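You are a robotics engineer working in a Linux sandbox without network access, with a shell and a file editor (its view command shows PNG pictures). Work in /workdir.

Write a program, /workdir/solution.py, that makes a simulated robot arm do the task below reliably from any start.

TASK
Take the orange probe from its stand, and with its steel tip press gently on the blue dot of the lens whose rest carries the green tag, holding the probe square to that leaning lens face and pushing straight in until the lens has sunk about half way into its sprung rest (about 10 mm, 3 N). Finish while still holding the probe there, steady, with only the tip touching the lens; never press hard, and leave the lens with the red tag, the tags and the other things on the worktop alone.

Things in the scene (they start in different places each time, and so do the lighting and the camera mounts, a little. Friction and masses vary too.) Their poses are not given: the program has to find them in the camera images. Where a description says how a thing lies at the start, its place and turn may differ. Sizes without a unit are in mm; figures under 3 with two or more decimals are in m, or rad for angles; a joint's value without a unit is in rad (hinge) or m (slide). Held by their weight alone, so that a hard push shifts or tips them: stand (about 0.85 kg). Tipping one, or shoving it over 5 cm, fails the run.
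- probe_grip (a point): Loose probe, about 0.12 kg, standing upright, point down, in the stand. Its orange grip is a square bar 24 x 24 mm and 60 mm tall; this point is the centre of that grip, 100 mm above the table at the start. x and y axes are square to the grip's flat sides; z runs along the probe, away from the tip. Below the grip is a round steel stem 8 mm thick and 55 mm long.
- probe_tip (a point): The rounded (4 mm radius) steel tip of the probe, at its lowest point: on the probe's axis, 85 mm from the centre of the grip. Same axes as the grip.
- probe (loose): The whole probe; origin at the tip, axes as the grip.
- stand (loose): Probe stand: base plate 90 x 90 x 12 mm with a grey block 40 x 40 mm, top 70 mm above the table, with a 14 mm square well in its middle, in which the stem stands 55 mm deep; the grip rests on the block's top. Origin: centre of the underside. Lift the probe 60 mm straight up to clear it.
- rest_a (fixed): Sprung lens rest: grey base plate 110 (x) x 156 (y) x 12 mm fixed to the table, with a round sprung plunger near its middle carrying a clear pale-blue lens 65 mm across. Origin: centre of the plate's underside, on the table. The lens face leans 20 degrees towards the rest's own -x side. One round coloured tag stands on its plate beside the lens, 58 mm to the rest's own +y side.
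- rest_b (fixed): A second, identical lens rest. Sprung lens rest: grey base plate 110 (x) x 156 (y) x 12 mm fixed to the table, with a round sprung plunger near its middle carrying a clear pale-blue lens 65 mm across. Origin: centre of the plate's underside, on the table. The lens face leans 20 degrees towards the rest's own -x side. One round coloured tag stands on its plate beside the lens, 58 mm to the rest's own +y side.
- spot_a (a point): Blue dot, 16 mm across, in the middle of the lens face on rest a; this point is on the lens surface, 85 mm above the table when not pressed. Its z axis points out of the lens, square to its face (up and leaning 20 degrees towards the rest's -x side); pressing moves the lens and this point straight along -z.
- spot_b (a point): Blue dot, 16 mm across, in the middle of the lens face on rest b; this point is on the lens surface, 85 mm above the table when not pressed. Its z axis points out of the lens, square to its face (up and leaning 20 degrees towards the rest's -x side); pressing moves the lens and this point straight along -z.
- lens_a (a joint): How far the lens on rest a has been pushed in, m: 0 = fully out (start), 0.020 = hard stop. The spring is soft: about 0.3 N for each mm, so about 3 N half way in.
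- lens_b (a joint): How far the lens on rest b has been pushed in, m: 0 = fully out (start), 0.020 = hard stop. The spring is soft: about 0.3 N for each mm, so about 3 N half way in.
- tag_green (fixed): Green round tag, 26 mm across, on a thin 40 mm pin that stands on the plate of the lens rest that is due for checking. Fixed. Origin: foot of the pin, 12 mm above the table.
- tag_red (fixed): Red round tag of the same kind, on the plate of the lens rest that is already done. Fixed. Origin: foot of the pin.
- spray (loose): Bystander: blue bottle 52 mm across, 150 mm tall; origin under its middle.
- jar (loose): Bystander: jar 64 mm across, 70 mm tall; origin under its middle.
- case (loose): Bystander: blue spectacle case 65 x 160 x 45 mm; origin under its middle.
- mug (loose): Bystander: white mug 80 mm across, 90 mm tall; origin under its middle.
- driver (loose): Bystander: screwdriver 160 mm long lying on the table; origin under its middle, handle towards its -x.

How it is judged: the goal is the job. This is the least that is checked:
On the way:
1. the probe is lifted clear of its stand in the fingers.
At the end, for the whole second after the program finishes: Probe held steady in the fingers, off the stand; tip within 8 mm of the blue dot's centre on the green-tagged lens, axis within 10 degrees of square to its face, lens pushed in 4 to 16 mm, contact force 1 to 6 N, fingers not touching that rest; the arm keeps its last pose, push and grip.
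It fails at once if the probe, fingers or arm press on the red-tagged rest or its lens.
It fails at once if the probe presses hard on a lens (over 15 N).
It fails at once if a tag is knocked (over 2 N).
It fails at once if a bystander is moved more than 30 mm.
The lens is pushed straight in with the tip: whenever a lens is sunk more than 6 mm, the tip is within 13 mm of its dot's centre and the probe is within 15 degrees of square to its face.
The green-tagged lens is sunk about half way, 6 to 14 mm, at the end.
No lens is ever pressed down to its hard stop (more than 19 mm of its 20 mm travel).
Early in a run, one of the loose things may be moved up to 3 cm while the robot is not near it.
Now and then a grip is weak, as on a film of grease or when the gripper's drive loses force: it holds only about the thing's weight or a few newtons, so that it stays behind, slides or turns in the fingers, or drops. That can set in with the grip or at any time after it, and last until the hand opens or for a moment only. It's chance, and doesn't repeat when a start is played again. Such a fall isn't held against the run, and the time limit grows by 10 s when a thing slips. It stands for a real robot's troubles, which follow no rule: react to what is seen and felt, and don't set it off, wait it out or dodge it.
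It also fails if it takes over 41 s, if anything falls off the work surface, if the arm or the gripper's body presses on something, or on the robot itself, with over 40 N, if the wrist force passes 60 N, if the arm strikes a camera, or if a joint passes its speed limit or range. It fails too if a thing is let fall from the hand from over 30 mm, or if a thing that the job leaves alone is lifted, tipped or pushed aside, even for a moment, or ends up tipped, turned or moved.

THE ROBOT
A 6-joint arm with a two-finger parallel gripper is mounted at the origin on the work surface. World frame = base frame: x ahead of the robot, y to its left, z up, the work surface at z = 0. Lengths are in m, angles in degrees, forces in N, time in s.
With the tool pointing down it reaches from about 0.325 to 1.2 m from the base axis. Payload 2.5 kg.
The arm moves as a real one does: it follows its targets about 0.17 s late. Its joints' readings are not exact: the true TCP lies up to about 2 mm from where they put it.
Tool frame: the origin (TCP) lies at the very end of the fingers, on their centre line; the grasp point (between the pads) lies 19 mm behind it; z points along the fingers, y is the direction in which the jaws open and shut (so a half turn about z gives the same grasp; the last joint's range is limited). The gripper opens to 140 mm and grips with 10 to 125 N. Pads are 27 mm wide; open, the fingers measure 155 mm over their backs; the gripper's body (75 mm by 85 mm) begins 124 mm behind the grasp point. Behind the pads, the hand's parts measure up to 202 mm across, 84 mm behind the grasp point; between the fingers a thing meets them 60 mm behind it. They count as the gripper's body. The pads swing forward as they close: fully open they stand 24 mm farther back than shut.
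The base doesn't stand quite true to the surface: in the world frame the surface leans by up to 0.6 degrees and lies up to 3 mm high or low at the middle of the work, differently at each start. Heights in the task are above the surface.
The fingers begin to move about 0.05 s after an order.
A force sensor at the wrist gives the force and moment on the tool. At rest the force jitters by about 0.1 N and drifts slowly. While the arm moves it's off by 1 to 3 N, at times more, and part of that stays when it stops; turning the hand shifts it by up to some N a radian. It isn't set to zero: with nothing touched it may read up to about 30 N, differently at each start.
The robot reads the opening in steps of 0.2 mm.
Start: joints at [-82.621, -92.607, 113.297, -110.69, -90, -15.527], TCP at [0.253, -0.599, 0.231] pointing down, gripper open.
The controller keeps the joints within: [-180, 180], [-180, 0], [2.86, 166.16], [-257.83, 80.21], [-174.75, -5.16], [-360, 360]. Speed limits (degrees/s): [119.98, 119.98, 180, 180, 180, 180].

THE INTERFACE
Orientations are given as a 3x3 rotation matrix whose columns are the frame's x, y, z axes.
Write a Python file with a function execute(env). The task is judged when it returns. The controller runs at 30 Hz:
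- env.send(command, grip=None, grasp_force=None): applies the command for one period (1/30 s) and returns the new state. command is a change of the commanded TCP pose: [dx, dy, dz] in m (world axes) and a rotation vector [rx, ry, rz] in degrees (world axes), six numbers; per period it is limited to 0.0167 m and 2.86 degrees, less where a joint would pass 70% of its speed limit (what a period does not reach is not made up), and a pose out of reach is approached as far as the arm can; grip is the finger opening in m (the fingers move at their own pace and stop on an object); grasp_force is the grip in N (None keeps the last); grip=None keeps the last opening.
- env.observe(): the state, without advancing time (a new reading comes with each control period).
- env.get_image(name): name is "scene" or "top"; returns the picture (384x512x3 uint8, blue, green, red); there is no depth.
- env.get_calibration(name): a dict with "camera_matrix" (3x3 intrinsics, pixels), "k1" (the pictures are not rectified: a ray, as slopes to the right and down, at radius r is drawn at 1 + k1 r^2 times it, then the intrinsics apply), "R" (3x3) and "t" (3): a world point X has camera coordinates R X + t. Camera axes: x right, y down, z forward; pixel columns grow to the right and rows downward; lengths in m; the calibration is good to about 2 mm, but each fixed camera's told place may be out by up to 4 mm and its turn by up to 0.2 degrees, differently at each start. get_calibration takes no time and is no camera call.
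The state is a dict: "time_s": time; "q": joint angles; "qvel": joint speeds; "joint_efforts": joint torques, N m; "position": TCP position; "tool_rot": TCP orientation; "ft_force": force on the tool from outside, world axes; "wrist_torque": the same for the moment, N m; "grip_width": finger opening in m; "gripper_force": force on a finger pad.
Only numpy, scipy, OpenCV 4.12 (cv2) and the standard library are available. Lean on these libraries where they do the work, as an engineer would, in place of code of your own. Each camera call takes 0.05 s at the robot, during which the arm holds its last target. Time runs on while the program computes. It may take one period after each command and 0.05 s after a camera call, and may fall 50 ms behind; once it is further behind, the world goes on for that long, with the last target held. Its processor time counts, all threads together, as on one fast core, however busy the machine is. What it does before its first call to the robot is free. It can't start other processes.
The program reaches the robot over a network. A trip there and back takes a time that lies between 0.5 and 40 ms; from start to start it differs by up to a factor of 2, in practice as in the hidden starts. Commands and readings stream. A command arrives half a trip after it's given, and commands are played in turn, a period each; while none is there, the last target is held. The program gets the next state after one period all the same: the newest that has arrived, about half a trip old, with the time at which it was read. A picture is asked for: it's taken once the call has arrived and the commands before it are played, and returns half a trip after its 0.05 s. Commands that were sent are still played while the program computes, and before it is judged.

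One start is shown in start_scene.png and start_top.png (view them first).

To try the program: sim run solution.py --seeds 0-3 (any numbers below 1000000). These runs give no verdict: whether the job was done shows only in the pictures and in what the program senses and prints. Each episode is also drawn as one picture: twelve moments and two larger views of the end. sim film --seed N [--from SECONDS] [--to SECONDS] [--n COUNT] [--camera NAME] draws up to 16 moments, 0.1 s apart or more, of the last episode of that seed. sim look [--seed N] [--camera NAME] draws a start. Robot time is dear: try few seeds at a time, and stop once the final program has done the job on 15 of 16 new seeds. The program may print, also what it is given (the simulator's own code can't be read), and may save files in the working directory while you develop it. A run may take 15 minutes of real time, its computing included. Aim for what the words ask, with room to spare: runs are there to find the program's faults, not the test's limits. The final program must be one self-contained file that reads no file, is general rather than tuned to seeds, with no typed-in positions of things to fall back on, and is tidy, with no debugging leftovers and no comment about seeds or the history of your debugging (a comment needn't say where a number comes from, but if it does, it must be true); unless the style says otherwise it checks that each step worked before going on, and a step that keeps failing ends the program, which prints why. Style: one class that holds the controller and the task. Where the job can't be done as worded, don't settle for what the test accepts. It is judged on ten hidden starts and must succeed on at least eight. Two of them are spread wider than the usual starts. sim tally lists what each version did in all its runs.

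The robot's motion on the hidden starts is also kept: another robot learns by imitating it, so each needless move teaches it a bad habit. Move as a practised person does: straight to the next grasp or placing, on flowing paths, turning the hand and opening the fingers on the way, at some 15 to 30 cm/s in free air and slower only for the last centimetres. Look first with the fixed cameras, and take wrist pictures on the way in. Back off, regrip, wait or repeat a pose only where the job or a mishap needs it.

View /workdir/start_scene.png

View /workdir/start_top.png

```bash
cd /workdir; ls -la; sim --help; sim run --help; sim look --help; nproc; python3 -V
```

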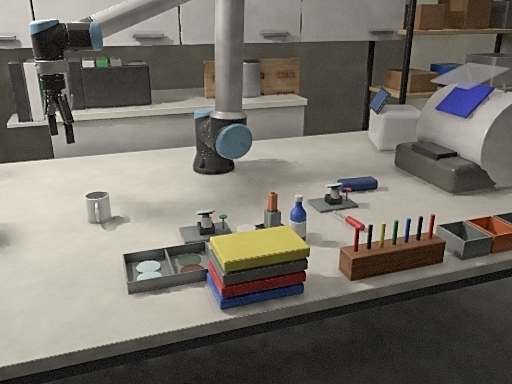

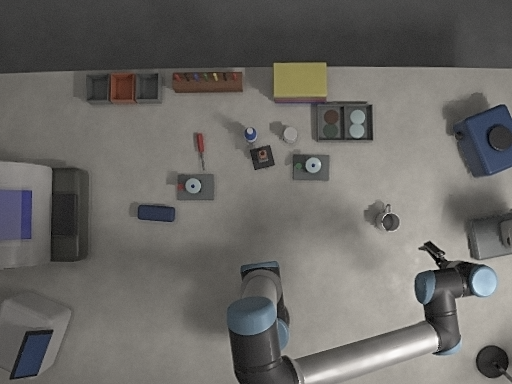

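```text
total 556
drwxr-xr-x  3 agent agent   4096 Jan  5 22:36 .
drwxr-xr-x 23 root  root    4096 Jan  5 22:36 ..
drwxr-xr-x  2 agent agent   4096 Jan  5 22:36 pics
-rw-r--r--  1 agent agent 294939 Jan  1  1970 start_scene.png
-rw-r--r--  1 agent agent 255574 Jan  1  1970 start_top.png
usage: sim [-h] {run,look,film,tally} ...

positional arguments:
  {run,look,film,tally}

options:
  -h, --help            show this help message and exit
usage: sim run [-h] [--seeds SEEDS] [--film] program

positional arguments:
  program

options:
  -h, --help     show this help message and exit
  --seeds SEEDS
  --film
usage: sim look [-h] [--seed SEED] [--camera CAMERA]

options:
  -h, --help       show this help message and exit
  --seed SEED
  --camera CAMERA
4
Python 3.13.15
```

```bash
cd /workdir; sim tally; for s in 0 1 2; do sim look --seed $s; done; sim look --seed 3 --camera top; ls -la pics; python3 -c "
import cv2,numpy as np
a=cv2.imread('start_top.png');b=cv2.imread('start_scene.png');print(a.shape)
cv2.imwrite('/tmp/z.png',np.vstack([cv2.resize(a[115:215,160:350],None,fx=7,fy=7,interpolation=cv2.INTER_CUBIC),cv2.resize(b[165:255,175:365],None,fx=7,fy=7,interpolation=cv2.INTER_CUBIC)]))"
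```

View /tmp/z.png

```text
no runs yet
picture: /workdir/pics/look_1.png
picture: /workdir/pics/look_2.png
picture: /workdir/pics/look_3.png
picture: /workdir/pics/look_4.png
total 1144
drwxr-xr-x 2 agent agent   4096 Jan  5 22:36 .
drwxr-xr-x 3 agent agent   4096 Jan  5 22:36 ..
-rw-r--r-- 1 agent agent 296192 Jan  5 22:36 look_1.png
-rw-r--r-- 1 agent agent 303666 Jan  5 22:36 look_2.png
-rw-r--r-- 1 agent agent 301231 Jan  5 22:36 look_3.png
-rw-r--r-- 1 agent agent 253287 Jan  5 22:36 look_4.png
(384, 512, 3)
```

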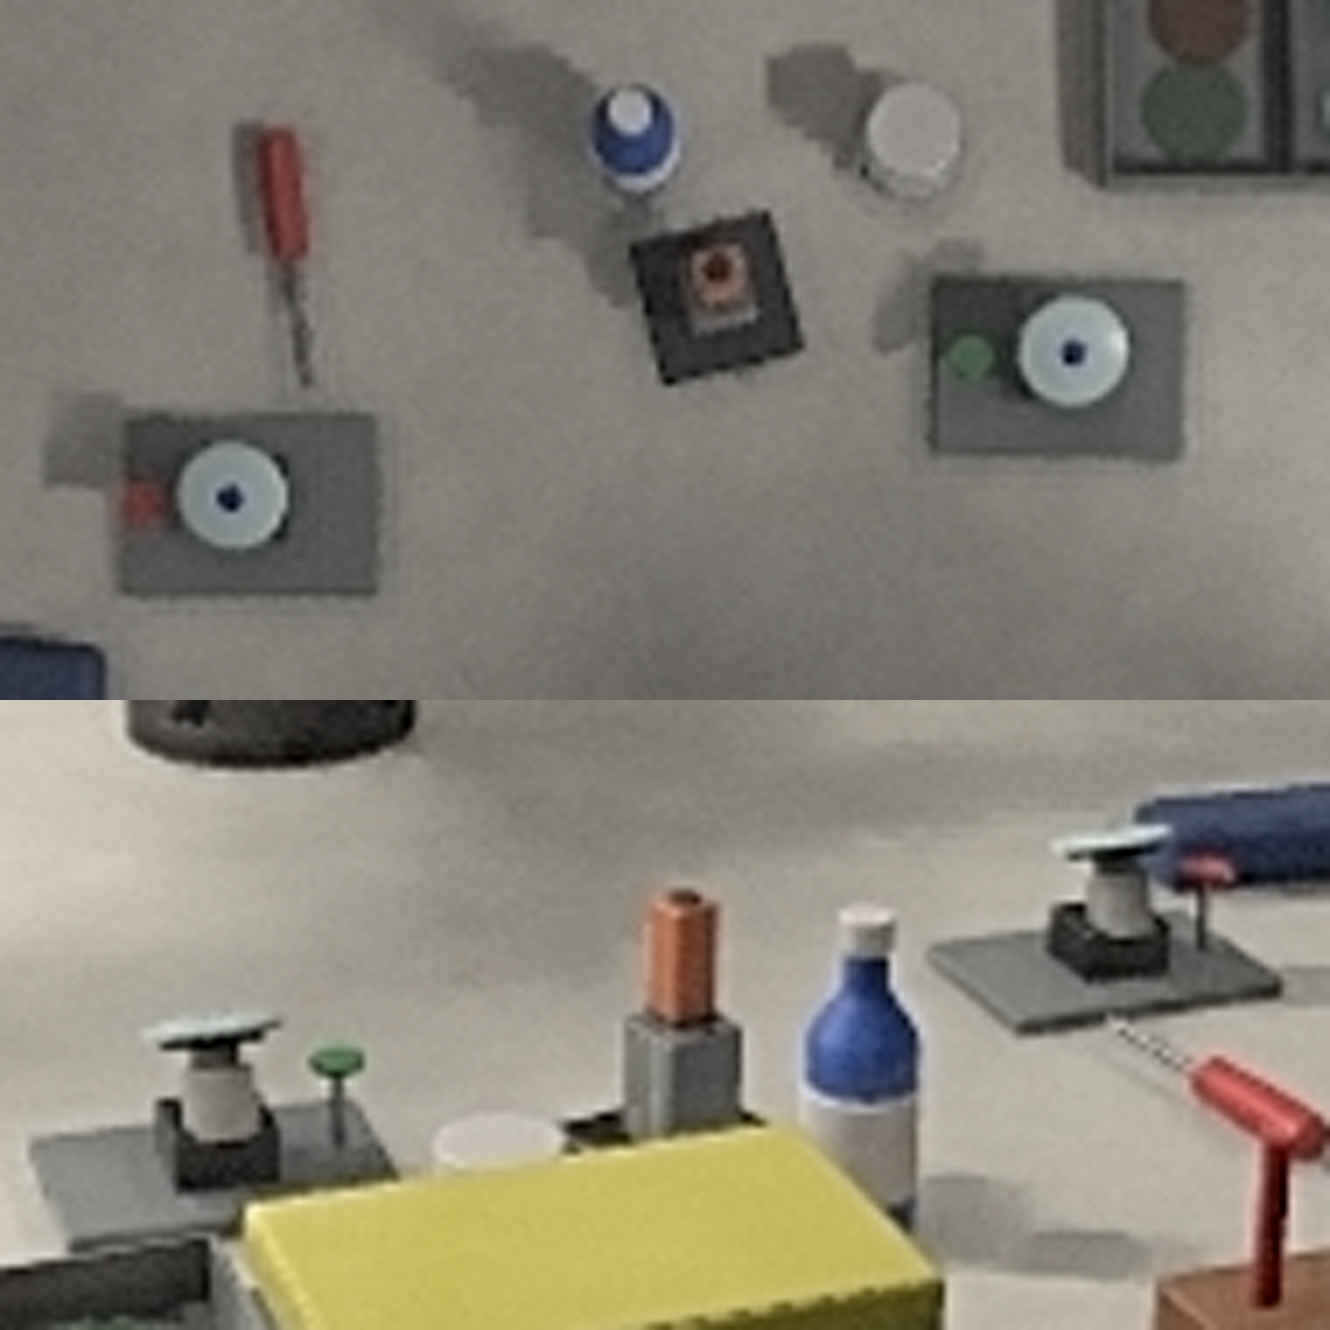

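```bash
cd /workdir; mkdir -p data looks; cat > grab.py <<'E'
import numpy as np, pickle, time, os
def execute(env):
    s=env.observe()
    d={'cal':{n:env.get_calibration(n) for n in('top','scene')},'s':s}
    d['top']=[env.get_image('top') for _ in range(3)]
    d['scene']=[env.get_image('scene') for _ in range(3)]
    n=len(os.listdir('/workdir/data'))
    print(s, d['cal'], env.observe()['time_s'])
    f='/workdir/data/g_%.5f.pkl'%d['cal']['top']['t'][0]
    print(f)
    pickle.dump(d,open(f,'wb'))
E
time sim run grab.py --seeds 0-1; 
for s in $(seq 0 23); do for c in top scene; do p=$(sim look --seed $s --camera $c | cut -d' ' -f2); mv $p looks/${c}_$s.png; done; done
python3 -c "
import cv2,numpy as np
for c,sl in(('top',np.s_[60:280,100:420]),('scene',np.s_[120:340,100:420])):
  im=[cv2.imread(f'looks/{c}_{s}.png')[sl] for s in range(24)]
  cv2.imwrite(f'/tmp/{c}.png',cv2.resize(np.vstack([np.hstack(im[i:i+4]) for i in range(0,24,4)]),None,fx=1.4,fy=1.4,interpolation=cv2.INTER_CUBIC))"
```

View /tmp/top.png

View /tmp/scene.png

```text
seed 0: ran (1.77 s)
  peaks (forces smoothed over 0.04 s; joint_speed as a share of its limit): {'wrist_N': 0.03, 'joint_speed': 0.0}
  printed:
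    {'time_s': 0.0, 'q': array([ -82.62170564,  -92.60781774,  113.29894714, -110.6892666 ,
            -90.00025811,  -15.53026009]), 'qvel': array([ 0.06432439, -0.05175043, -0.09079828, -0.04051371, -0.1185733 ,
            0.01601907]), 'joint_efforts': array([-1.88830165e-01, -3.96688262e+01, -4.48029593e+01, -4.29532351e+00,
           -1.46415661e-02,  8.33202725e-03]), 'position': array([ 0.2529828 , -0.59873658,  0.23119382]), 'tool_rot': array([[ 3.89261482e-01, -9.21127298e-01, -8.64278044e-06],
           [-9.21127297e-01, -3.89261482e-01,  3.16641996e-05],
           [-3.25310601e-05, -4.36455226e-06, -9.99999999e-01]]), 'ft_force': array([  3.8981582 ,   7.57618475, -12.69546265]), 'wrist_torque': array([ 0.24452227, -0.01388638,  0.06762188]), 'gripper_force': 0.0, 'grip_width': 0.13991900000000002} {'top': {'camera_matrix': array([[411.39813784,   0.        , 253.49166849],
           [  0.        , 411.39813784, 193.64084941],
           [  0.        ,   0.        ,   1.        ]]), 'k1': -0.07397398851239649, 'R': array([[-0.00593434, -0.99997247, -0.00445466],
           [-0.99778454,  0.00621643, -0.06623726],
           [ 0.06626313,  0.00405172, -0.99779396]]), 't': array([0.03089165, 0.55957052, 1.72740296])}, 'scene': {'camera_matrix': array([[471.70522863,   0.        , 258.70502468],
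           [  0.        , 471.70522863, 190.33048262],
           [  0.        ,   0.        ,   1.        ]]), 'k1': -0.00031419513665614665, 'R': array([[ 0.359705  ,  0.93301979,  0.00929404],
           [ 0.34540139, -0.12389546, -0.93024072],
           [-0.86678151,  0.33782241, -0.36683215]]), 't': array([-0.23673983, -0.10461203,  2.12302567])}} 0.4583
    /workdir/data/g_0.03089.pkl
seed 1: ran (1.83 s)
  peaks (forces smoothed over 0.04 s; joint_speed as a share of its limit): {'wrist_N': 0.03, 'joint_speed': 0.0}
  printed:
    {'time_s': 0.0, 'q': array([ -82.62026531,  -92.60649954,  113.29693824, -110.69070558,
            -89.9998533 ,  -15.52643849]), 'qvel': array([-0.02183085,  0.01686391, -0.08660937,  0.00489134,  0.12199858,
            0.08444663]), 'joint_efforts': array([ 3.44514342e-01, -4.00902379e+01, -4.47046435e+01, -4.28044707e+00,
            2.96070025e-02,  1.95078561e-02]), 'position': array([ 0.25300422, -0.59875956,  0.23120536]), 'tool_rot': array([[ 3.89223199e-01, -9.21143475e-01,  3.13739436e-06],
           [-9.21143475e-01, -3.89223199e-01, -4.29036003e-06],
           [ 5.17318382e-06, -1.22008269e-06, -1.00000000e+00]]), 'ft_force': array([ 1.15140565, -7.16276084, -3.27208227]), 'wrist_torque': array([0.02541037, 0.00504262, 0.00954333]), 'gripper_force': 0.0, 'grip_width': 0.13991900000000002} {'top': {'camera_matrix': array([[411.39813784,   0.        , 253.49166849],
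           [  0.        , 411.39813784, 193.64084941],
           [  0.        ,   0.        ,   1.        ]]), 'k1': -0.07397398851239649, 'R': array([[-2.02404770e-02, -9.99793956e-01, -1.53906362e-03],
           [-9.97713894e-01,  2.02975942e-02, -6.44592348e-02],
           [ 6.44771927e-02,  2.30859496e-04, -9.97919154e-01]]), 't': array([0.05271765, 0.5564643 , 1.74931078])}, 'scene': {'camera_matrix': array([[471.70522863,   0.        , 258.70502468],
           [  0.        , 471.70522863, 190.33048262],
           [  0.        ,   0.        ,   1.        ]]), 'k1': -0.00031419513665614665, 'R': array([[ 0.37438371,  0.92726218,  0.00465698],
           [ 0.32002731, -0.12449468, -0.93919305],
           [-0.87029843,  0.35310894, -0.34335801]]), 't': array([-0.25120297, -0.09805372,  2.11787259])}} 0.5167
    /workdir/data/g_0.05272.pkl
2 run

real	0m2.240s
user	0m0.019s
sys	0m0.007s
```

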